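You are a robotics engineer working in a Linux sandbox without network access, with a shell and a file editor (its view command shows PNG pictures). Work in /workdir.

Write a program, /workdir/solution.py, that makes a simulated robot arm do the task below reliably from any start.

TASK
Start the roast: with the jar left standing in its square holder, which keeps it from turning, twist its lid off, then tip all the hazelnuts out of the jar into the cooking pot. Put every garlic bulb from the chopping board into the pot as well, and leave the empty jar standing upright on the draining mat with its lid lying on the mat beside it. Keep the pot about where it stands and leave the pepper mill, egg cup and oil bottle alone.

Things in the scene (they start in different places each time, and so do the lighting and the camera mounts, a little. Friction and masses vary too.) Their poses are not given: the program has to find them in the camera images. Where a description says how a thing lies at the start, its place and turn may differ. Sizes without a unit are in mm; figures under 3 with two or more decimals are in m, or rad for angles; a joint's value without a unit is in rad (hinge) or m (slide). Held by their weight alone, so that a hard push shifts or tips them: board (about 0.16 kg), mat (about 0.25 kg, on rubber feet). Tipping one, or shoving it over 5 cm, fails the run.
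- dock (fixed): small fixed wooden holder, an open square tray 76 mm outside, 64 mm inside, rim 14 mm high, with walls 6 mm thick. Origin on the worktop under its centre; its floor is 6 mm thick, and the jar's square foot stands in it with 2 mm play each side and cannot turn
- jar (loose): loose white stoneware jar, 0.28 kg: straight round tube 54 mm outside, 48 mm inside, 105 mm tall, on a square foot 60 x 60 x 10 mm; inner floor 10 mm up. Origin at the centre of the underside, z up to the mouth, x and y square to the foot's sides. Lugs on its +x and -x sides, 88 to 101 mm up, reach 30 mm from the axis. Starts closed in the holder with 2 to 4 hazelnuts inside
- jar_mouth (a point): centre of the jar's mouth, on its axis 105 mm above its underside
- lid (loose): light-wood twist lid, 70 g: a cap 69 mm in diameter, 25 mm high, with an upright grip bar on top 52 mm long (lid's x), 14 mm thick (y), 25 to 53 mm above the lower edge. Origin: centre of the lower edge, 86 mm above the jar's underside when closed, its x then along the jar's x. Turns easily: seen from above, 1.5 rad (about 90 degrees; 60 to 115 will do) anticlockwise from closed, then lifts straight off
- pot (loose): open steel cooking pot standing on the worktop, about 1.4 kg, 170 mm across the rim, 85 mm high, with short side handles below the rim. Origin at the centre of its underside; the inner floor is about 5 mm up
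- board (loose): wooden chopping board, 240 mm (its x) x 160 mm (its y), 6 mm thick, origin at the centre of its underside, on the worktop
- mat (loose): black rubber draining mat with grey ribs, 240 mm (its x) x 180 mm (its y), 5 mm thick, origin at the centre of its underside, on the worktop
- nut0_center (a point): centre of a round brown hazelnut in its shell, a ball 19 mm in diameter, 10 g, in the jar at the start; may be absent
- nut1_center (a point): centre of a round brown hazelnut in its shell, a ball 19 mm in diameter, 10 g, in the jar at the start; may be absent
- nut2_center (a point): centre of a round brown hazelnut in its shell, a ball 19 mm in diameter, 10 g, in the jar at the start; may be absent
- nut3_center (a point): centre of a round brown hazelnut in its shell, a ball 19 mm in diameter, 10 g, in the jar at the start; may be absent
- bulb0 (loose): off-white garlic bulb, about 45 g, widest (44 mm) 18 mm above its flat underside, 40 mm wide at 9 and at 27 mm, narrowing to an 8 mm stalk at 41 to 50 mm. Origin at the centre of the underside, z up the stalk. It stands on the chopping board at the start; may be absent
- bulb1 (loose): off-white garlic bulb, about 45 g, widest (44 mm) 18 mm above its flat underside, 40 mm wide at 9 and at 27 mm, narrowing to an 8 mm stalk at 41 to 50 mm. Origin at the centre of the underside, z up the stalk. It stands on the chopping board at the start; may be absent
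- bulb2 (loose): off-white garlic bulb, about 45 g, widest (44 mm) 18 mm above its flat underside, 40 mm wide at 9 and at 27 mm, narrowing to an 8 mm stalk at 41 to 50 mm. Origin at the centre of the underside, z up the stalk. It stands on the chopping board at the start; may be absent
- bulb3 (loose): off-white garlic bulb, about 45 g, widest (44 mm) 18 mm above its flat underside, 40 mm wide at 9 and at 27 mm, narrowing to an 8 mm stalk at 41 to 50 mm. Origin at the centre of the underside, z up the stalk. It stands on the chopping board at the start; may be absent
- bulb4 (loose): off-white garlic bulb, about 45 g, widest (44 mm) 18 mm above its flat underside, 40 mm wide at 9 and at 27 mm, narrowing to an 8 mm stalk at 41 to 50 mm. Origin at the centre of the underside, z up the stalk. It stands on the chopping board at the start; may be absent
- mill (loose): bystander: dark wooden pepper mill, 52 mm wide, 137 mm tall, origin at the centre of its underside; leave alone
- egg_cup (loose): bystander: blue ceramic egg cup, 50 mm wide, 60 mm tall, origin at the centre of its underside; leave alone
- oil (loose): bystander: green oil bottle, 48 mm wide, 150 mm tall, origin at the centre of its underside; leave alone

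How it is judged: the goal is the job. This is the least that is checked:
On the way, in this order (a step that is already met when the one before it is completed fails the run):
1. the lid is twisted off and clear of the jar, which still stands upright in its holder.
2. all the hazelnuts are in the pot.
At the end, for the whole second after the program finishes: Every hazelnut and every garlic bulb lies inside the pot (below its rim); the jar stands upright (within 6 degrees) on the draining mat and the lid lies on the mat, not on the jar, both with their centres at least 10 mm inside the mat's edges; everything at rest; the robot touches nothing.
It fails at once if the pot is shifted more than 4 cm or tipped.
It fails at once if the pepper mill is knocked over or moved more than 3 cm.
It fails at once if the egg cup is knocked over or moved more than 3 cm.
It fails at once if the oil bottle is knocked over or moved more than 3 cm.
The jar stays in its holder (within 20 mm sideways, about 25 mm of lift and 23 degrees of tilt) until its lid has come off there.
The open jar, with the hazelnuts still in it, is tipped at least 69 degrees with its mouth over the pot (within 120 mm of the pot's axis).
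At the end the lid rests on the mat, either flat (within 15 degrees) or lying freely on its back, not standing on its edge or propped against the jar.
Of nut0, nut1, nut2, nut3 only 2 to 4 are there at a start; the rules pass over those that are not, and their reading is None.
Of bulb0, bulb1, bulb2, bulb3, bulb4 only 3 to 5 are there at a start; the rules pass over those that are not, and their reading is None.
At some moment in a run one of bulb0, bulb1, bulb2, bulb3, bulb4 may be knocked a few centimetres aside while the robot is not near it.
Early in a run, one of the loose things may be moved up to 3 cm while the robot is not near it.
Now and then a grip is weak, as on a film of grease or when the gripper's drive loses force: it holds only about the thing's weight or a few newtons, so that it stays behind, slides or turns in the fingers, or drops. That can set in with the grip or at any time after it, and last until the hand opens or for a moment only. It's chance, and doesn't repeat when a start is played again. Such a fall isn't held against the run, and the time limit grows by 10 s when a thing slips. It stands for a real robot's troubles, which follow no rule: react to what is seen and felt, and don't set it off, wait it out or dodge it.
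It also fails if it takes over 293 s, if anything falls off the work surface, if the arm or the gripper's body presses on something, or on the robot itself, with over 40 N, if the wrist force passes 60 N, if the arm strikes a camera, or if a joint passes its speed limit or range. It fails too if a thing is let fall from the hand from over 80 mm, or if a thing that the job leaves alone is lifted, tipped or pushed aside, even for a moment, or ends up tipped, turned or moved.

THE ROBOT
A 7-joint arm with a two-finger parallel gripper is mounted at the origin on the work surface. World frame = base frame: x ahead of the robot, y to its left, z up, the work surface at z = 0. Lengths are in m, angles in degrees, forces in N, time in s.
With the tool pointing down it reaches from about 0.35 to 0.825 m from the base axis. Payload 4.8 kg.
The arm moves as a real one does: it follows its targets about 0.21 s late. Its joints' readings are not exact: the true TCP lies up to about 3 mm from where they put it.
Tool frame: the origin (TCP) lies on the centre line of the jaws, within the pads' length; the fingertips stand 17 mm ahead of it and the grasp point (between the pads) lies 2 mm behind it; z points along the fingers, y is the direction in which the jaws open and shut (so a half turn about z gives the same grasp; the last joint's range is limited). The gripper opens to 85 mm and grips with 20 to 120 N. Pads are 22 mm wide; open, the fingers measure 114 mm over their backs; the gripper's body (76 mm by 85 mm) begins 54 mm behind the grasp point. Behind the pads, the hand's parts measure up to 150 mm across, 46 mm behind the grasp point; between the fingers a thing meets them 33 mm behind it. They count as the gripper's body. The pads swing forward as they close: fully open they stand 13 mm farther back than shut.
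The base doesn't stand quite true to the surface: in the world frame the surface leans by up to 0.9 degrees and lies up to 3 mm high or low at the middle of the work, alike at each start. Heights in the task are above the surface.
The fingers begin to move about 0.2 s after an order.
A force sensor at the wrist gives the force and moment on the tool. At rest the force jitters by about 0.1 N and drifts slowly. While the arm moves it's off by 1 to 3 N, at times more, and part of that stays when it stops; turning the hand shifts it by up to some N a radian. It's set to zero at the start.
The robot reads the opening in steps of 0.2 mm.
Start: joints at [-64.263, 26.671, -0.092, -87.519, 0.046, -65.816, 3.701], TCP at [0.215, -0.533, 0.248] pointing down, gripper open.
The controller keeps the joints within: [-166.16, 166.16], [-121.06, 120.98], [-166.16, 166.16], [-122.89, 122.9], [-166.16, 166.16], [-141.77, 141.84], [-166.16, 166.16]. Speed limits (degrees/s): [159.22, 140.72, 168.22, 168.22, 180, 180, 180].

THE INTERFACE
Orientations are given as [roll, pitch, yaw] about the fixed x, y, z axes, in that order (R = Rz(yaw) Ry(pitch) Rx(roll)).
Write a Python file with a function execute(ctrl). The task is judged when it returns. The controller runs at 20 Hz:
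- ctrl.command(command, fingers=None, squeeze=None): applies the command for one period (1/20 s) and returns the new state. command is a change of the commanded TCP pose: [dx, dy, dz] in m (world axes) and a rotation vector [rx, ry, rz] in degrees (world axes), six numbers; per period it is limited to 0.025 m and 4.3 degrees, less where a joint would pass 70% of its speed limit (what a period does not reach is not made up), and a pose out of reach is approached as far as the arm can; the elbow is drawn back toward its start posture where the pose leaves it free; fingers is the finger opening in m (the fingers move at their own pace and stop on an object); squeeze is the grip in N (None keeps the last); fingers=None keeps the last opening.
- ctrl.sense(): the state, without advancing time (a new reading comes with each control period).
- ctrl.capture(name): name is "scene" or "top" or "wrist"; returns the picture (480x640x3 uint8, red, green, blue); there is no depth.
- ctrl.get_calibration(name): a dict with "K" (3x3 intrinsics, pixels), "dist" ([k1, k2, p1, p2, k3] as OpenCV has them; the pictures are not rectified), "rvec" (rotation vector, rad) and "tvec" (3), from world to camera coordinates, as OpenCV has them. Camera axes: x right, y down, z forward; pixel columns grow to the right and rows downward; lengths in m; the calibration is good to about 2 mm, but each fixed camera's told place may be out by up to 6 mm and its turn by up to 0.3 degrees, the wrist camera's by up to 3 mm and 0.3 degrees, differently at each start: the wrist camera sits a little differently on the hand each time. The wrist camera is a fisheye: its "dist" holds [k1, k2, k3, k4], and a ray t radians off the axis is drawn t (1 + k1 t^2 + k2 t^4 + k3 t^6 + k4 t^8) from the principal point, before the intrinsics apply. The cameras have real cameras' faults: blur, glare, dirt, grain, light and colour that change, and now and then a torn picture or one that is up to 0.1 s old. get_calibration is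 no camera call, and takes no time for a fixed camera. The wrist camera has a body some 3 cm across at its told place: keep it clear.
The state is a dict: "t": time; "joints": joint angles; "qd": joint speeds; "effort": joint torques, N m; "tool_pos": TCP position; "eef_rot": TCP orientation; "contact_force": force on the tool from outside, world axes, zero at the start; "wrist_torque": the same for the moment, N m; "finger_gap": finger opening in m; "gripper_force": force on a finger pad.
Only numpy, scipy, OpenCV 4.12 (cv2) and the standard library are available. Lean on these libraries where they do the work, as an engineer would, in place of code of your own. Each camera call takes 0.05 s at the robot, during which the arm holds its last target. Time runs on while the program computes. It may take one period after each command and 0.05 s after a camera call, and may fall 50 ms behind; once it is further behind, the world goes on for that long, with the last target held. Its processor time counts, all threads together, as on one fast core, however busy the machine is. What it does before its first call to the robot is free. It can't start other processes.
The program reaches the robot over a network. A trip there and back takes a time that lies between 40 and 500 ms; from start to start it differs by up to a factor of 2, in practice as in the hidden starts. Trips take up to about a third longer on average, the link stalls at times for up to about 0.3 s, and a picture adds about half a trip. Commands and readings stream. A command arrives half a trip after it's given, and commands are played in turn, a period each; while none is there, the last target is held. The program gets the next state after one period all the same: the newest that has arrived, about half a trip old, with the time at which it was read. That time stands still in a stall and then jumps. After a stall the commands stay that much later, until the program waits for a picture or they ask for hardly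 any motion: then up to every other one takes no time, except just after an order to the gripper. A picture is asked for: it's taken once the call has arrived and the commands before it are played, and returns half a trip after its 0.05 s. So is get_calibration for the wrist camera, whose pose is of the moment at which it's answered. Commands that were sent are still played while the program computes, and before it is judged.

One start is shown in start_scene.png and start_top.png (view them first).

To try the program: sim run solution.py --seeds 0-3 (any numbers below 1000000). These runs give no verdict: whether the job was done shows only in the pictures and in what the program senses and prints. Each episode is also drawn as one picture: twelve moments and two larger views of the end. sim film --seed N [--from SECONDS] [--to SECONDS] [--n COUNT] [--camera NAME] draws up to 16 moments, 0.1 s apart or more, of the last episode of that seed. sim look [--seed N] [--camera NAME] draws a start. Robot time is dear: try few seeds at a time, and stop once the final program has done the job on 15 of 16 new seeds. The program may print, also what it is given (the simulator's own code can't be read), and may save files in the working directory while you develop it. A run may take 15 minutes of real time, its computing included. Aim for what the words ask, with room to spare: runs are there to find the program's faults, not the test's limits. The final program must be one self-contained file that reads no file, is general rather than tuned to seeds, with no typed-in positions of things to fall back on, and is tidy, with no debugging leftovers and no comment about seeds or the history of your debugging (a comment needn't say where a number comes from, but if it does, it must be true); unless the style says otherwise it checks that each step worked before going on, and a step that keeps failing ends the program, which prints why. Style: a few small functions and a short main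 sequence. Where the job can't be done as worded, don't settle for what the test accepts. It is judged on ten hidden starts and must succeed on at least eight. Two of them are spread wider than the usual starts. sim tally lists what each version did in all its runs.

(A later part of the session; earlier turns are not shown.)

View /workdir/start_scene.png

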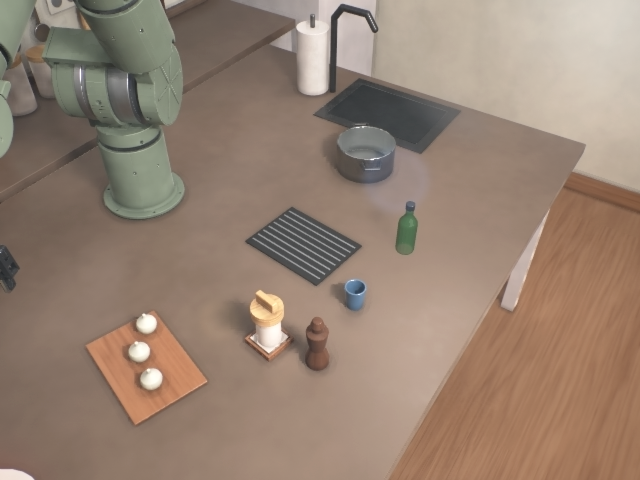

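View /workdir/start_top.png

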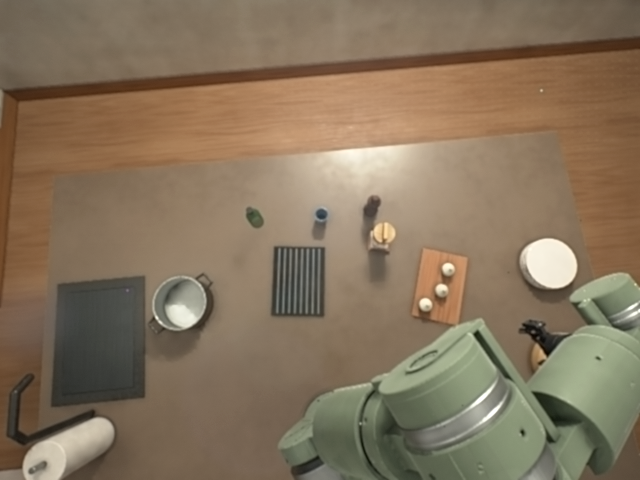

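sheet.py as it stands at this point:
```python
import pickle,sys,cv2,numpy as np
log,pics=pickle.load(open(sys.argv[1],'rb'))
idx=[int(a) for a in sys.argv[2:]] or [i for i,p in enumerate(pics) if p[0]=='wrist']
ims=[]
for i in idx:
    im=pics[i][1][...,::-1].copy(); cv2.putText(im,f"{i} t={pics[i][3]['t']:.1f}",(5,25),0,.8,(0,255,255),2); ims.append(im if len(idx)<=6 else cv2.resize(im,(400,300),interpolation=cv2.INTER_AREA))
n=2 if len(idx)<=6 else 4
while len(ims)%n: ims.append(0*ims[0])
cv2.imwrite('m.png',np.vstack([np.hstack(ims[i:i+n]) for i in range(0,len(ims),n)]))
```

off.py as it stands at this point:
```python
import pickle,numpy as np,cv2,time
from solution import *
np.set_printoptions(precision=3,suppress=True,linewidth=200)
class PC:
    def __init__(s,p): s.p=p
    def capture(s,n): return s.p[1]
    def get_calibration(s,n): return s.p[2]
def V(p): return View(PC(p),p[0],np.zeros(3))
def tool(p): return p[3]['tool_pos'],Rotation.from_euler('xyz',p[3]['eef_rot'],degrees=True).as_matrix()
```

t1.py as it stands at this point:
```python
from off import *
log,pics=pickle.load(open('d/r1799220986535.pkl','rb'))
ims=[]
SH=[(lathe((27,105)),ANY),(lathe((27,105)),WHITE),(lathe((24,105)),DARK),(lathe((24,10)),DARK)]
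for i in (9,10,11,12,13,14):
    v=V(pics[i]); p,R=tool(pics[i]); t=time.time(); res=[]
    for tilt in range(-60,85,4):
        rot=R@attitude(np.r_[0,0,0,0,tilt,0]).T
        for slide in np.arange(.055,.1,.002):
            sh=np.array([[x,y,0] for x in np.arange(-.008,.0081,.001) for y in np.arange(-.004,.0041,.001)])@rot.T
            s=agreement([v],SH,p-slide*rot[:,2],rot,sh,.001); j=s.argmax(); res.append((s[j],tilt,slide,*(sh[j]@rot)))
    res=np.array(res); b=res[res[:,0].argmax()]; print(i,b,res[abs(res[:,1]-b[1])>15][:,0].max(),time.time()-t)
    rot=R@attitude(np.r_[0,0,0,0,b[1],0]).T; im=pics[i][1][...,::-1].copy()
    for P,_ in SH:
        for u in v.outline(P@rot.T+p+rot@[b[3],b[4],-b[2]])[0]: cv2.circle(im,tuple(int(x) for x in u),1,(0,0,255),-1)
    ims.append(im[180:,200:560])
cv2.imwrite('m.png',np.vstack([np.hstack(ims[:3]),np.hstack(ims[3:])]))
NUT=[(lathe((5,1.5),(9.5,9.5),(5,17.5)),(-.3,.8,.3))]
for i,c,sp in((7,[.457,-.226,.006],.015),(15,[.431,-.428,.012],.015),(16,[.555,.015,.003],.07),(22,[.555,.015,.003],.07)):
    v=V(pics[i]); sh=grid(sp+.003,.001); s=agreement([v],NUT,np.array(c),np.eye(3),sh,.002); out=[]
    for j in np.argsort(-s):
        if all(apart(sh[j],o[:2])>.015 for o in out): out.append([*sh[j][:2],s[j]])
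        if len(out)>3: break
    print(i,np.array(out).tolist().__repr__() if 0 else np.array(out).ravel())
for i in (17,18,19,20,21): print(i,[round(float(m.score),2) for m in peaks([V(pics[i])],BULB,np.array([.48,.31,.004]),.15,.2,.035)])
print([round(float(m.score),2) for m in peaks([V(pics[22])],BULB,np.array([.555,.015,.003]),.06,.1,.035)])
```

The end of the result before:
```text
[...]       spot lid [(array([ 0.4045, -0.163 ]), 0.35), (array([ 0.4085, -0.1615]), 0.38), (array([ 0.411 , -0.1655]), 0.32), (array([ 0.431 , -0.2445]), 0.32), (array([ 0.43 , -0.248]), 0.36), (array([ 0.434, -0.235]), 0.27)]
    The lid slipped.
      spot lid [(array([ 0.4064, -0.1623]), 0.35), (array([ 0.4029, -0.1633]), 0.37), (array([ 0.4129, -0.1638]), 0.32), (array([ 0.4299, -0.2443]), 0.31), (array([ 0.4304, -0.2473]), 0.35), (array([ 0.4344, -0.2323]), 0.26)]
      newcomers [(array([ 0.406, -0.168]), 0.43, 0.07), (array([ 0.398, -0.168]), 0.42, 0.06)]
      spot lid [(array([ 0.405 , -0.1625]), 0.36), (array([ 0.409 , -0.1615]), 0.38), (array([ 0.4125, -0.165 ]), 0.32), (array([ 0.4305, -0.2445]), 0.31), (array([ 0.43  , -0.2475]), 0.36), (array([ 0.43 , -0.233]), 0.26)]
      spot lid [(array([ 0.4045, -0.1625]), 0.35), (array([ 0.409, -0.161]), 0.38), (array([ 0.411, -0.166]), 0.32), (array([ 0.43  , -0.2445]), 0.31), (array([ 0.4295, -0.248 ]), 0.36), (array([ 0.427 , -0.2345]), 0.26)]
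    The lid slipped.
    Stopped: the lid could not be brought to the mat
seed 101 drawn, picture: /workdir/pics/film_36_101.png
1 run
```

```bash
cd /workdir; python3 sheet.py d/r1799223259722_1821.pkl 6 7 8 9
```

View /workdir/m.png

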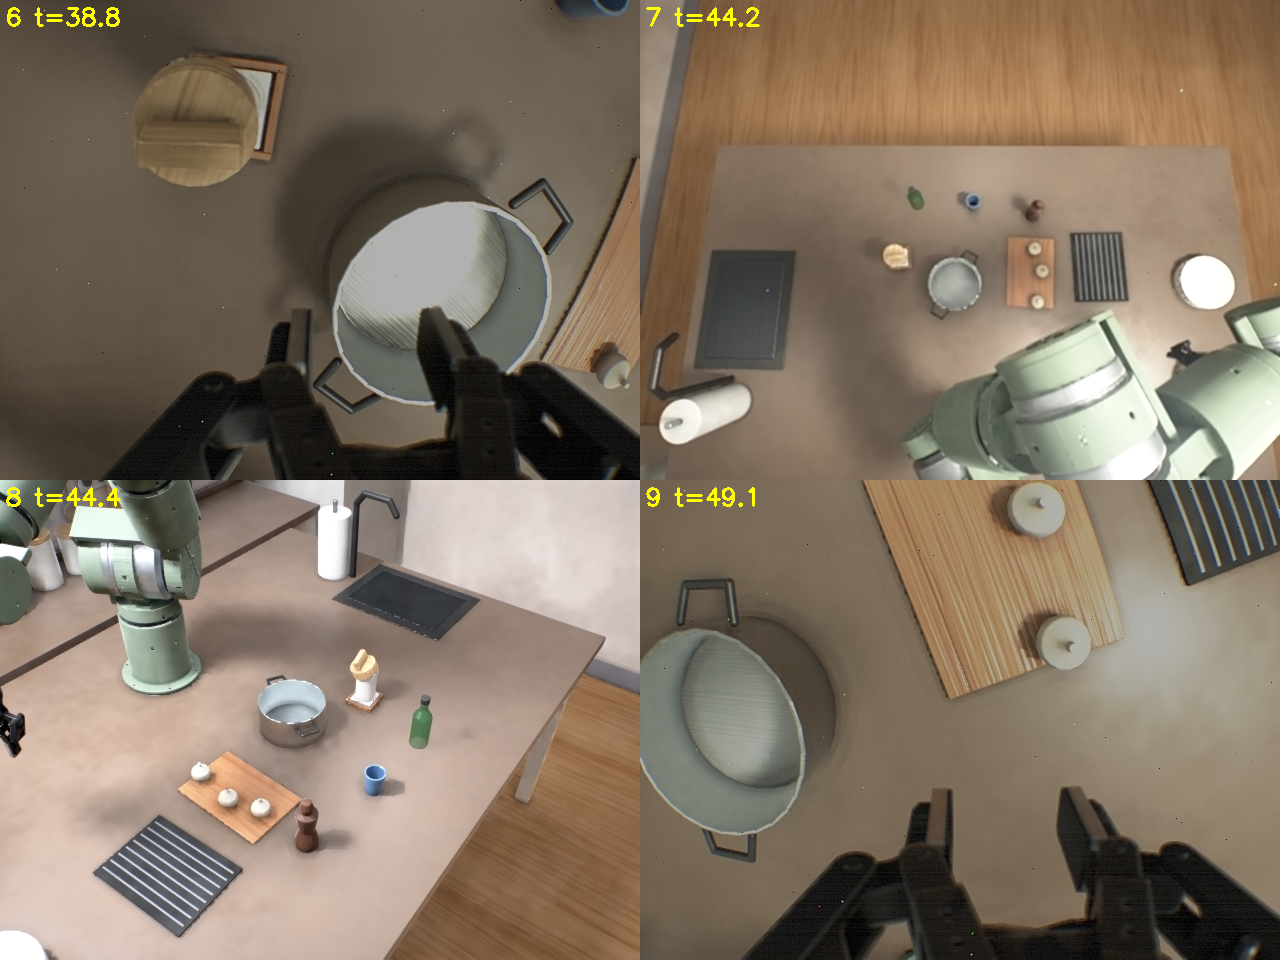

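```bash
cd /workdir; cat > t5.py <<'E'
from off import *
log,pics=pickle.load(open('d/r1799220986535.pkl','rb'))
P=BULB[0][0]
for sh in ([(P,(.4,0,.6))],[(P,ANY)],[(P,(.3,-.2,.9))]):
    print([round(float(m.score),2) for m in peaks([V(pics[22])],sh,np.array([.555,.015,.003]),.06,.1,.035)],[round(float(m.score),2) for m in peaks([V(pics[16])],sh,np.array([.555,.015,.003]),.06,.1,.035)])
E
python3 t5.py; grep -h "update" out*.txt | awk '{gsub(/[\[\]]/," "); print}' | awk '{n=NF; x=$(n-4);y=$(n-3); if (x*x+y*y>0.0001) print}'; sed -n '/^# -* the kitchen/,$p' solution.py
```

```text
[0.23, 0.13, 0.11] [0.15, 0.14]
[0.42, 0.37, 0.36, 0.35] [0.24, 0.22, 0.16, 0.15, 0.13]
[0.24, 0.14] [0.15, 0.12]
      update mill   0.018 -0.024  0.     0.38 0.26
      update mill  -0.018  0.024 -0.     0.61 0.33
# ---------------------------------------------------------------- the kitchen

POSTS = {  # (height, radius) of upright cylinders that cover each thing, with a margin round the bystanders
    "pot": [(.085, .088), (.074, .12)], "jar": [(.105, .031), (.01, .043)],
    "dock": [(.014, .05)], "lid": [(.053, .028), (.025, .036)], "bulb": [(.05, .008), (.034, .022)],
    "egg cup": [(.065, .032)], "oil": [(.155, .031)], "mill": [(.142, .033)],
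}
SLABS = {"mat": (.12, .09, .005), "board": (.12, .08, .006)}  # half length, half width, thickness
MAY_MOVE = ["mat", "pot", "egg cup", "oil", "mill"]


class Kitchen:
    """The arm, the cameras and what is known of the things on the worktop."""

    def __init__(self, ctrl):
        self.ctrl, self.arm = ctrl, Arm(ctrl)
        self.home = self.arm.pose
        self.things, self.bulbs, self.first_views = {}, [], []
        self.camera_shifts = {name: np.zeros(3) for name in ("top", "scene", "wrist")}  # in camera axes

    def at(self, name):
        return self.things[name].at

    def lies_on(self, name, at, margin=0.0):
        slab = self.things[name]
        return np.all(np.abs((at - slab.at) @ turn(slab.yaw))[:2] < np.array(SLABS[name][:2]) - margin)

    def in_pot(self, at):
        return apart(at, self.at("pot")) < 0.085

    def is_open_ground(self, at):
        """Whether a place is within reach and not taken up by a standing thing."""
        taken = {"pot": 0.1, "dock": 0.03, "jar": 0.045, "lid": 0.04, "egg cup": 0.035, "oil": 0.035, "mill": 0.035}
        return 0.32 < np.hypot(*at[:2]) < 0.83 and all(apart(at, m.at) > taken.get(name, 0) for name, m in self.things.items())

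    def floor(self, at):
        """The point below a place on which a thing would rest."""
        heights = [size[2] for name, size in SLABS.items() if self.lies_on(name, at)]
        heights += [0.005 * self.in_pot(at), 0.006 * (apart(at, self.at("dock")) < 0.012)]
        return surface(*at[:2]) + max(heights) * UP

    def posts(self, *ignored):
        items = [(name, m.at) for name, m in self.things.items()] + [("bulb", at) for at in self.bulbs]
        return np.array([[*at[:2], at[2] + height, radius] for name, at in items if name not in ignored
                         for height, radius in POSTS.get(name, ())])

    def travel(self, goal, load=(), until=None):
        """Go to a pose by the lowest route on which the hand and its load clear everything."""
        start, posts = self.arm.pose, self.posts()
        balls = np.vstack([hand_balls(self.arm.gap), *load])
        for level in np.arange(min(start[2], goal[2]), 0.32, 0.015):
            first, last = (raised(pose, max(0, level - pose[2])) for pose in (start, goal))
            leave, arrive = first.copy(), last.copy()
            leave[4] = arrive[4] = min(start[4], goal[4], key=abs)  # slanting while turning strains the elbow
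            if clearance([first, last, *between(leave, arrive, np.linspace(0, 1, 25))], balls, posts) > 0.022:
                break
        return self.arm.move(*[(pose, Arm.FAST) for pose in (first, leave, arrive, last, goal)], until=until)

    def fixed_views(self):
        return [View(self.ctrl, name, self.camera_shifts[name]) for name in ("top", "scene")]

    def correct(self, view, shift):
        """Move a camera's told place, for this view and all later ones."""
        view.eye = view.eye + shift
        self.camera_shifts[view.name] = self.camera_shifts[view.name] + view.R @ shift

    def overview(self):
        """The fixed cameras' views with the arm out of their way."""
        self.travel(self.home)
        self.arm.settle()
        return self.fixed_views()

    def wrist_view(self):
        self.arm.settle()
        return View(self.ctrl, "wrist", self.camera_shifts["wrist"])

    def look(self, at, back=0.05):
        """The wrist camera's view of a place from above; it is straight above at back = 0.084."""
        heading = bearing(at)
        reach = np.clip(np.hypot(*at[:2]) - back, 0.37, 0.74)
        self.travel(np.r_[turn(heading) @ [reach, 0, 0.21], heading, 0, 0])
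        return [self.wrist_view()]

    def refind(self, views, name, span):
        old = self.things[name]
        yaws = old.yaw + np.arange(-12, 13, 4) if name in SLABS else (0.0,)
        return locate(views, SHAPES[name], surface(*old.at[:2]), span, yaws)

    def update(self, views, names, gain=0.1):
        """Follow things that were moved: those that the views show elsewhere, and better by `gain`."""
        for name in names:
            new, stay = self.refind(views, name, 0.036), self.refind(views, name, 0)
            print("  update", name, np.round(new.at - self.at(name), 3), round(float(new.score), 2), round(float(stay.score), 2))
            if new.score > max(0.25, stay.score + gain):
                self.things[name] = new


def survey(k):
    """Find every thing with the fixed cameras, and bring the two into agreement."""
    views = k.fixed_views()
    for name, shape in SHAPES.items():
        matches = scan(views, shape, np.arange(-90, 90, 7.5), 0.2, 0.009) if name in SLABS else scan(views, shape)
        k.things[name] = next(m for m in matches if all(apart(m.at, other.at) > 0.05 for other in k.things.values()))
    top, scene = (np.array([k.refind([view], name, 0.016).at for name in SHAPES]) for view in views)
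    disagreement = np.median(top - scene, axis=0) * [1, 1, 0]
    k.correct(views[0], -0.4 * disagreement)
    k.correct(views[1], 0.6 * disagreement)
    for name in SHAPES:
        k.things[name] = k.refind(views, name, 0.016)
        print("  found", name, k.things[name].at, round(k.things[name].yaw), round(float(k.things[name].score), 2))
        if k.things[name].score < 0.25:
            raise Failure(f"the {name} is not to be seen")
    k.things["dock"] = k.things["jar"]
    k.things["lid"] = k.things["jar"]._replace(at=k.at("jar") + LID_SEAT)
    k.first_views = views
    k.bulbs = find_bulbs(k, views, k.at("board"), 0.15)


def newcomers(k, shape):
    """Places on the worktop where the shape now shows, ordered by how much better than at the start."""
    matches = scan(k.overview(), shape, step=0.004)[:15]
    gains = [m.score - best_match(k.first_views, shape, m.at, [0.0], grid(0.004, 0.004), 0.004).score for m in matches]
    print("  newcomers", [(m.at[:2], round(float(m.score), 2), round(float(g), 2)) for m, g in zip(matches, gains) if g > .05])
    return [matches[i].at for i in np.argsort(gains)[::-1]]


def find_bulbs(k, views, at, span):
    """The bulbs that lie within `span` of a place, outside the pot."""
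    found = peaks(views, BULB, k.floor(at), span, 0.2, 0.035)
    found = [m for m in found if k.is_open_ground(m.at)]
    print("  bulbs", [(np.round(m.at[:2], 3).tolist(), round(float(m.score), 2)) for m in found])
    return [locate(views, BULB, k.floor(m.at), 0.004).at for m in found if m.score > 0.36]


# ---------------------------------------------------------------- the lid

BAR_GRIP, BAR_WIDTH, CAP_WIDTH = 0.048, 0.014, 0.069  # BAR_GRIP: the TCP above the lid's lower edge
LID_LOAD = np.array([[0, 0, 0.016, 0.046]])
Lie = namedtuple("Lie", "shape yaws grip width")


def lid_lie(angle):
    """The lid rolled by `angle` about its bar: flat it is taken by the bar, on its back by the cap."""
    rotation = Rotation.from_euler("x", angle, degrees=True)
    cap, bar = (rotation.apply(part - 0.0125 * UP) for part in (CAP, BAR[0][0]))
    lift = -min(cap[:, 2].min(), bar[:, 2].min())
    shape = [(cap + lift * UP, YELLOW), (cap + lift * UP, ANY)]
    if angle == 0:
        return Lie(shape, (0.0,), BAR_GRIP, BAR_WIDTH)
    return Lie(shape, (0.0,) if angle == 180 else np.arange(0, 360, 15.0), lift, CAP_WIDTH)


LIES = [lid_lie(angle) for angle in (0, 135, 180)]
FLAT = LIES[0]


def sight_lid(k, seats):
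    """The lid on the jar, seen from two opposite sides, which also shows the wrist camera's offset."""
    jar = k.at("dock")
    for sides in ((-90, 90), (135, -45)):
        views = []
        for side in sides:
            k.travel(np.r_[jar[:2], 0.21, bearing(jar) + side, 0, 0])
            views.append(k.wrist_view())
        pairs = [[locate([view], LID, surface(*jar[:2]) + seat * UP, 0.024) for view in views] for seat in seats]
        first, second = max(pairs, key=lambda pair: pair[0].score + pair[1].score)
        offset = (second.at - first.at) / 2
        print("  lid fits", first, second, offset)
        if np.linalg.norm(offset) < 0.008 and min(first.score, second.score) > 0.3:
            break
    else:
        return None
    k.correct(views[0], offset)
    views[1].eye = views[1].eye - offset
    lid = first.at + offset
    bar = locate(views, BAR, lid, 0, np.arange(-90, 90, 3.0))
    if len(seats) == 1:
        dock = locate(views, DOCK, surface(*lid[:2]), 0.004, bar.yaw + np.arange(-45, 45, 3.0))
        print("  bar", bar, dock, bearing(lid))
        k.things["jar"] = k.things["dock"] = dock._replace(at=surface(*lid[:2]))
    return bar._replace(at=lid)


def twist_off_lid(k, lid):
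    """Turn the lid by its bar to a quarter turn from closed and lift it; False if the grip fails."""
    arm = k.arm
    twist = 88 - wrap(lid.yaw - k.things["dock"].yaw, -45)
    grip = np.r_[lid.at + BAR_GRIP * UP, wrap(lid.yaw, bearing(lid.at) - 90 - twist / 2), 0, 0]
    arm.step(arm.pose, fingers=0.045)
    arm.move((raised(grip, 0.035), Arm.FAST))
    arm.settle()
    arm.lower(grip, Arm.SLOW, within=0.001)
    unloaded = arm.state["contact_force"][2]
    arm.grip(BAR_WIDTH)
    arm.move((arm.pose + [0, 0, 0.001, twist, 0, 0], Arm.SLOW))
    arm.settle()
    turned = arm.pose
    if arm.holds_firmly(BAR_WIDTH, 0.003):
        arm.move((raised(turned, 0.006), Arm.CREEP))
        arm.settle()
        print("  lid weight", unloaded - arm.state["contact_force"][2], "twist", twist)
        if unloaded - arm.state["contact_force"][2] < 2.3:  # more than this is the jar coming along
            arm.move((raised(turned, 0.03), (0.04, 25)), (raised(turned, 0.05), Arm.SLOW))
            arm.settle()
            return not arm.is_empty()
        arm.lower(turned, Arm.CREEP)
    return False


def spot_lid(k, at):
    """The lid, and how it lies, if it is near this place."""
    views = k.look(at)
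    rough = [m.at for m in peaks(views, LID, k.floor(at), 0.12, 0, 0.04) if apart(m.at, k.at("dock")) > 0.03][:2]
    fits = [(locate(views, lie.shape, k.floor(near), 0.016, lie.yaws), lie) for near, lie in product(rough, LIES)]
    print("  spot lid", [(m.at[:2], round(float(m.score), 2)) for m, _ in fits])
    lid, lie = max(fits, key=lambda fit: fit[0].score)
    if lid.score < 0.38:
        return None
    if lie is FLAT:
        return lid._replace(yaw=locate(views, BAR, lid.at, 0, np.arange(-90, 90, 3.0)).yaw), lie
    return lid._replace(yaw=lid.yaw + 90), lie


def find_loose_lid(k, last_known):
    """Look for the lid where it was let go, then all over the worktop, then in the pot."""
    found = spot_lid(k, last_known)
    if found:
        return found
    for at in newcomers(k, LID)[:2] + [k.at("pot")]:
        found = spot_lid(k, at)
        if found:
            return found
    raise Failure("the lid is not to be found")


def pick_up_lid(k, lid, lie):
    """Take the lid from where it fell; False if the grip fails."""
    arm, opening = k.arm, min(lie.width + 0.028, 0.085)
    first = wrap(lid.yaw, bearing(lid.at) - 150)
    options = [(0, [np.r_[lid.at + lie.grip * UP, heading, 0, 0]])
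               for heading in (first, first + 180) if heading < bearing(lid.at) + 150]
    [grip] = choose(options, hand_balls(opening), k.posts("pot") if k.in_pot(lid.at) else k.posts(), "take the lid")
    arm.step(arm.pose, fingers=opening)
    k.travel(raised(grip, 0.06))
    arm.settle()
    arm.lower(grip, Arm.SLOW)
    arm.grip(lie.width)
    arm.move((raised(grip, 0.05), Arm.SLOW))
    arm.settle()
    return not arm.is_empty()


def lay_lid(k, lie):
    """Lay the lid that is in the hand at one end of the mat, unless it is lost on the way."""
    arm, opening = k.arm, min(lie.width + 0.028, 0.085)
    k.update(k.fixed_views(), MAY_MOVE)
    mat = k.things["mat"]
    spots = [mat.at + turn(mat.yaw) @ [x, 0, 0.008 + lie.grip] for x in (-0.06, 0.06)]
    options = [(0.03 * np.hypot(*spot[:2]) + 2e-5 * abs(a), [np.r_[spot, bearing(spot) + a, 0, 0]])
               for spot in spots for a in range(-90, 91, 30)]
    [pose] = choose(options, np.vstack([hand_balls(opening), LID_LOAD]), k.posts(), "lay the lid down")
    if not k.travel(raised(pose, 0.028), LID_LOAD, until=arm.is_empty):
        arm.settle()
        arm.lower(pose, Arm.CREEP)


def let_go(arm, opening):
    arm.fingers(opening)
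    arm.move((raised(arm.pose, 0.05), Arm.FAST))


def open_jar(k):
    """Twist the lid off and lay it on the mat, taking it up again wherever it slips."""
    arm, last_known = k.arm, k.at("jar")
    for attempt in range(TRIES + 1):
        lid, lie = None, FLAT
        if apart(last_known, k.at("dock")) < 0.03:
            lid = sight_lid(k, (LID_SEAT[2], JAR_HEIGHT) if attempt else LID_SEAT[2:])
        k.things.pop("lid", None)
        if lid:
            held = twist_off_lid(k, lid)
        else:
            lid, lie = find_loose_lid(k, last_known)
            if k.lies_on("mat", lid.at, 0.025):
                k.things["lid"] = lid
                return
            held = pick_up_lid(k, lid, lie)
        if held:
            lay_lid(k, lie)
        if not held or arm.is_empty():
            print("The lid slipped.")
        last_known = arm.actual()[0]
        let_go(arm, min(lie.width + 0.028, 0.085))
    raise Failure("the lid could not be brought to the mat")


# ---------------------------------------------------------------- the jar

JAR_GRIP, JAR_WIDTH, JAR_HEIGHT = 0.061, 0.054, 0.105  # JAR_GRIP: the TCP above its underside, below the lugs
Hold = namedtuple("Hold", "mouth tilt")  # the jar's mouth in the tool frame; the tilt that holds it upright


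def slant(heading, tilt, roll=0.0):
    return attitude([0, 0, 0, heading, tilt, roll])


def jar_point(hold, height):
    """A point on the jar's axis, in the tool frame."""
    return hold.mouth + (height - JAR_HEIGHT) * slant(0, hold.tilt)[2]


def jar_load(hold):
    return np.array([[*jar_point(hold, height), 0.042] for height in (0.025, 0.055, 0.085)])


def backed_off(pose):
    return raised(pose, 0.02) - np.r_[0.02 * attitude(pose)[:, 2], 0, 0, 0]


def find_jar(k, last_known):
    """Find the open jar standing near where it was let go; returns the view into it."""
    for _ in range(2):
        views = k.look(last_known, back=0.084)
        jar = locate(views, OPEN_JAR, k.floor(last_known), 0.04)
        print("  jar", jar, jar.at - last_known)
        if jar.score > 0.28:
            docked = apart(jar.at, k.at("dock")) < 0.006
            k.things["jar"] = k.things["jar"]._replace(at=k.floor(k.at("dock") if docked else jar.at))
            return views
        last_known = newcomers(k, OPEN_JAR)[0]
    raise Failure("the jar is not to be seen standing upright")


def measure_hold(k, hold):
    """How the jar is seen to sit in the hand, and whether that is clearly not as `hold` has it."""
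    view, (place, rotation) = k.wrist_view(), k.arm.actual()

    def scores(guess, shifts=np.zeros((1, 3))):
        at, upright = place + rotation @ jar_point(guess, 0), rotation @ slant(0, guess.tilt).T
        return agreement([view], OPEN_JAR, at, upright, shifts @ rotation.T, 0.001)

    def refine(guesses, shifts=grid(0.006, 0.0015)):
        rough = np.array([scores(guess, shifts) for guess in guesses])
        i, j = np.unravel_index(rough.argmax(), rough.shape)
        start = np.r_[guesses[i].mouth + shifts[j], guesses[i].tilt]
        steps = {"initial_simplex": np.vstack([start, start + np.diag([0.001, 0.001, 0.002, 2])]), "maxfev": 90}
        best = minimize(lambda x: -scores(Hold(x[:3], x[3]))[0], start, method="Nelder-Mead", options=steps)
        return -best.fun, Hold(best.x[:3], best.x[3])

    axis = slant(0, hold.tilt)[2]
    score, seen = refine([Hold(hold.mouth + s * axis, hold.tilt + a) for s in np.arange(-.009, .007, .003) for a in (-4, 0, 4)])
    if score < 0.28:
        score, seen = refine([Hold(s * slant(0, a)[2], a) for a in range(-60, 86, 6) for s in np.arange(.012, .07, .006)])
    print("  in hand", round(float(score), 2), round(float(scores(hold)[0]), 2), seen.mouth, round(seen.tilt, 1), round(np.linalg.norm(seen.mouth - hold.mouth), 4), k.arm.gap, round(k.arm.state["gripper_force"]))
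    if score < max(0.27, scores(hold)[0] + 0.03):
        return hold, False
    return seen, np.linalg.norm(seen.mouth - hold.mouth) > 0.005 and score > scores(hold)[0] + 0.12


def jar_grip(k):
    """A grip from the side with a slanting hand, which leaves the jar's mouth free."""
    jar, options = k.things["jar"], []
    for tilt, side in product((50, 42, 35), range(55, 140, 5)):
        heading = bearing(jar.at) + side
        off_lugs = abs(wrap(heading - jar.yaw - 90, -90))  # over the pads, the lugs catch a sliding jar
        grip = np.r_[jar.at + JAR_GRIP * UP - 0.002 * slant(heading, tilt)[:, 2], heading, tilt, 0]
        options.append((3e-4 * (50 - tilt) + 1.5e-4 * off_lugs, [grip]))
    return choose(options, hand_balls(0.085), k.posts("jar", "dock"), "take the jar")[0]


def grasp_jar(k):
    """Grip and lift the jar; returns how it sits in the hand, or None if it stays behind."""
    arm, jar, grip = k.arm, k.things["jar"], jar_grip(k)
    print("  jar grip", grip, grip[3] - bearing(grip), wrap(grip[3] - jar.yaw - 90, -90), clearance([grip], hand_balls(0.085), k.posts("jar", "dock")))
    arm.step(arm.pose, fingers=0.085)
    k.travel(raised(backed_off(grip), 0.09))
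    arm.move((backed_off(grip), Arm.FAST))
    arm.settle()
    arm.lower(grip, Arm.SLOW, within=0.001)
    before, _ = measure_hold(k, Hold((jar.at + JAR_HEIGHT * UP - grip[:3]) @ attitude(grip), grip[4]))
    arm.grip(JAR_WIDTH)
    arm.move((raised(arm.pose, 0.007), Arm.CREEP))
    hold, _ = measure_hold(k, before)
    slide = (before.mouth - hold.mouth) @ slant(0, grip[4])[2]
    print("  slide", slide, arm.state["contact_force"])
    if slide > 0.0045 or not arm.holds_firmly(JAR_WIDTH, 0.009):
        return None
    arm.move((raised(arm.pose, 0.021), (0.04, 25)))
    arm.step(arm.pose, fingers=0, squeeze=60)
    arm.wait(0.3)
    return hold


def pouring_poses(pot, hold, heading, lift):
    """Roll the hand about its fingers, which swings the jar over while its mouth stays above the pot."""
    poses = []
    for roll in (0, 40, 80, 100, 120, 140, 160):
        angles = heading, np.interp(roll, [0, 100], [hold.tilt, 116 - hold.tilt]), roll
        axis = slant(*angles) @ slant(0, hold.tilt)[2]
        hang = max(JAR_HEIGHT * axis[2] + 0.042 * np.hypot(*axis[:2]), 0.032)
        target = pot + (0.102 + lift + hang) * UP - 0.03 * axis * [1, 1, 0]
        poses.append(np.r_[target - slant(*angles) @ hold.mouth, angles])
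    return poses


def pouring_plan(k, hold):
    pot = k.at("pot")
    options = [(0.4 * lift + 1e-4 * abs(side - 90), pouring_poses(pot, hold, bearing(pot) + side, lift))
               for side, lift in product(range(50, 140, 10), (0, 0.012, 0.025, 0.04))]
    return choose(options, hand_balls(JAR_WIDTH), k.posts(), "tip the jar")


def pour(k, hold):
    """Tip the jar over the pot and right it again; False if the grip gives way."""
    arm, pot, poses = k.arm, k.at("pot"), pouring_plan(k, hold)
    print("  pour", poses[-1], poses[-1][3] - bearing(pot), clearance(poses, hand_balls(0.054), k.posts()))
    gap = arm.gap
    slipping = lambda: not arm.holds_firmly(gap, 0.003)
    if k.travel(poses[0], jar_load(hold), until=slipping) or measure_hold(k, hold)[1]:
        return False
    cut_short = arm.move(*[(pose, (0.1, 50 if pose[5] < 90 else 22)) for pose in poses[1:]], until=slipping)
    if not cut_short:
        arm.wait(1.0)
    arm.move(*[(pose, Arm.FAST) for pose in poses[::-1] if pose[5] < arm.pose[5]])
    return not cut_short


def standing_pose(k, hold):
    """The hand's pose that has the jar upright just above a free part of the mat."""
    mat, options = k.things["mat"], []
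    for x, y, side in product((-0.06, -0.03, 0, 0.03, 0.06), (-0.03, 0, 0.03), range(60, 135, 15)):
        spot = mat.at + turn(mat.yaw) @ [x, y, 0.008]
        angles = bearing(spot) + side, hold.tilt, 0
        cost = 0.03 * np.hypot(x, 2 * y) + 5e-5 * abs(side - 90)
        options.append((cost, [np.r_[spot - slant(*angles) @ jar_point(hold, 0), angles]]))
    return choose(options, np.vstack([hand_balls(0.085), jar_load(hold)]), k.posts(), "stand the jar on the mat")[0]


def stand_jar(k, hold):
    """Stand the jar on the mat, allowing for any slip; returns how it last sat in the hand."""
    arm = k.arm
    for _ in range(TRIES):
        pose = standing_pose(k, hold)
        if k.travel(raised(pose, 0.025), jar_load(hold), until=arm.is_empty):
            return hold
        arm.settle()
        hold, slipped = measure_hold(k, hold)
        if not slipped:
            break
    arm.step(arm.pose, fingers=0, squeeze=20)
    arm.lower(pose, Arm.CREEP)
    return hold


def count_nuts(views, at, radius):
    found = [m for m in peaks(views, NUT, at, radius + 0.02, 0.2, 0.015) if apart(m.at, at) < radius]
    print("  nuts", [round(float(m.score), 2) for m in found])
    return sum(m.score > 0.38 for m in found)


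def empty_jar(k):
    """Tip the hazelnuts into the pot and stand the jar on the mat, gripping it anew after a slip."""
    arm, poured = k.arm, False
    find_jar(k, k.at("jar"))
    views = k.fixed_views()
    k.update(views, MAY_MOVE)
    k.bulbs += find_bulbs(k, views, k.at("board"), 0.18)
    for _ in range(TRIES):
        hold = grasp_jar(k)
        jar = k.things.pop("jar")
        if hold:
            heading = arm.pose[3]
            if not poured:
                tipped = pour(k, hold)
                hold, slipped = measure_hold(k, hold)
                poured = tipped and not slipped
            hold = stand_jar(k, hold)
            jar = Match(arm.pose[:3] + attitude(arm.pose) @ jar_point(hold, 0), jar.yaw + arm.pose[3] - heading, jar.score)
        if not poured:
            print("The jar slipped.")
        arm.fingers(0.085)
        arm.move((backed_off(arm.pose), Arm.SLOW), (raised(backed_off(arm.pose), 0.09), Arm.FAST))
        k.things["jar"] = jar._replace(at=k.floor(jar.at))
        views = find_jar(k, jar.at)
        poured = poured and not count_nuts(views, k.at("jar") + 0.01 * UP, 0.018)
        if poured and k.lies_on("mat", k.at("jar"), 0.02):
            views = k.look(k.at("pot"))
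            k.update(views, ["pot"], gain=0)
            print("Hazelnuts seen in the pot:", count_nuts(views, k.floor(k.at("pot")), 0.075))
            return
    raise Failure("the jar could not be emptied and stood on the mat")


# ---------------------------------------------------------------- the garlic

BULB_GRIP, BULB_WIDTH, BULB_OPENING = 0.022, 0.042, 0.068  # BULB_GRIP: the TCP above the bulb's underside
BULB_LOAD = np.array([[0, 0, 0.01, 0.026]])


def take_bulb(k):
    """Grip the bulb that stands freest and lift it."""
    arm, posts = k.arm, k.posts()
    bulb = max(k.bulbs, key=lambda at: min(apart(at, post) - post[3] for post in posts if apart(at, post) > 0))
    k.bulbs = [other for other in k.bulbs if other is not bulb]
    options = [(3e-5 * abs(side) + 6e-4 * tilt, [np.r_[bulb + BULB_GRIP * UP, bearing(bulb) + side, tilt, 0]])
               for side, tilt in product(range(-135, 136, 15), (0, 20))]
    [grip] = choose(options, hand_balls(BULB_OPENING), k.posts(), "take a bulb")
    room = clearance([grip], hand_balls(BULB_OPENING), k.posts())
    k.travel(raised(grip, 0.055))
    arm.settle()
    arm.lower(grip, Arm.SLOW)
    arm.grip(BULB_WIDTH)
    arm.move((raised(grip, 0.012), Arm.SLOW), (raised(grip, 0.05), Arm.FAST))
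    arm.settle()
    print("  bulb", round(room, 3), grip[4], arm.gap, arm.state["t"])


def drop_bulb(k, count):
    """Let the bulb go low in the pot, at the next of five places; False if it slipped before."""
    arm, pot = k.arm, k.at("pot")
    outward = bearing(pot) + 72 * count
    spot = pot + turn(outward) @ [0.042, 0, 0.072]
    headings = [h for h in outward + 180 * np.arange(-3, 2) if abs(h - bearing(pot)) < 150]
    options = [(2e-5 * abs(h - arm.pose[3]), [np.r_[spot, h, 0, 0]]) for h in headings]
    [pose] = choose(options, hand_balls(0.056), k.posts("pot"), "reach into the pot")
    if k.travel(raised(pose, 0.065), BULB_LOAD, until=arm.is_empty):
        return False
    arm.settle()
    if arm.is_empty():
        return False
    arm.lower(pose, Arm.SLOW)
    let_go(arm, 0.056)
    return True


def stray_bulbs(k):
    """Places anywhere on the worktop where the fixed cameras seem to show a bulb."""
    matches = [m for m in scan(k.overview(), BULB, step=0.004) if k.is_open_ground(m.at)]
    print("  strays", [(np.round(m.at[:2], 3).tolist(), round(float(m.score), 2)) for m in matches[:4]])
    return [m.at for m in matches[:3] if m.score > 0.33]


def add_garlic(k):
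    """Move bulbs to the pot until none is seen on the board or anywhere else."""
    placed, slips, places, searched = 0, 0, [k.at("board")], False
    while places:
        k.arm.step(k.arm.pose, fingers=BULB_OPENING)
        views = k.look(places[0])
        if k.lies_on("board", places[0]):
            k.update(views, ["board"])
        k.bulbs = find_bulbs(k, views, places[0], 0.18 if k.lies_on("board", places[0]) else 0.06)
        if k.bulbs:
            take_bulb(k)
            searched = False
            if drop_bulb(k, placed):
                placed += 1
            else:
                slips += 1
                print("A bulb slipped.")
            if slips > TRIES or placed > 5:
                raise Failure("the garlic could not be brought to the pot")
        else:
            places.pop(0)
        if not places and not searched:
            places, searched = stray_bulbs(k), True
    print("Bulbs put in the pot:", placed)


def execute(ctrl):
    cv2.setNumThreads(1)
    k = Kitchen(ctrl)
    try:
        survey(k)
        open_jar(k)
        empty_jar(k)
        add_garlic(k)
        print("Done.")
    except Failure as failure:
        print("Stopped:", failure)
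```

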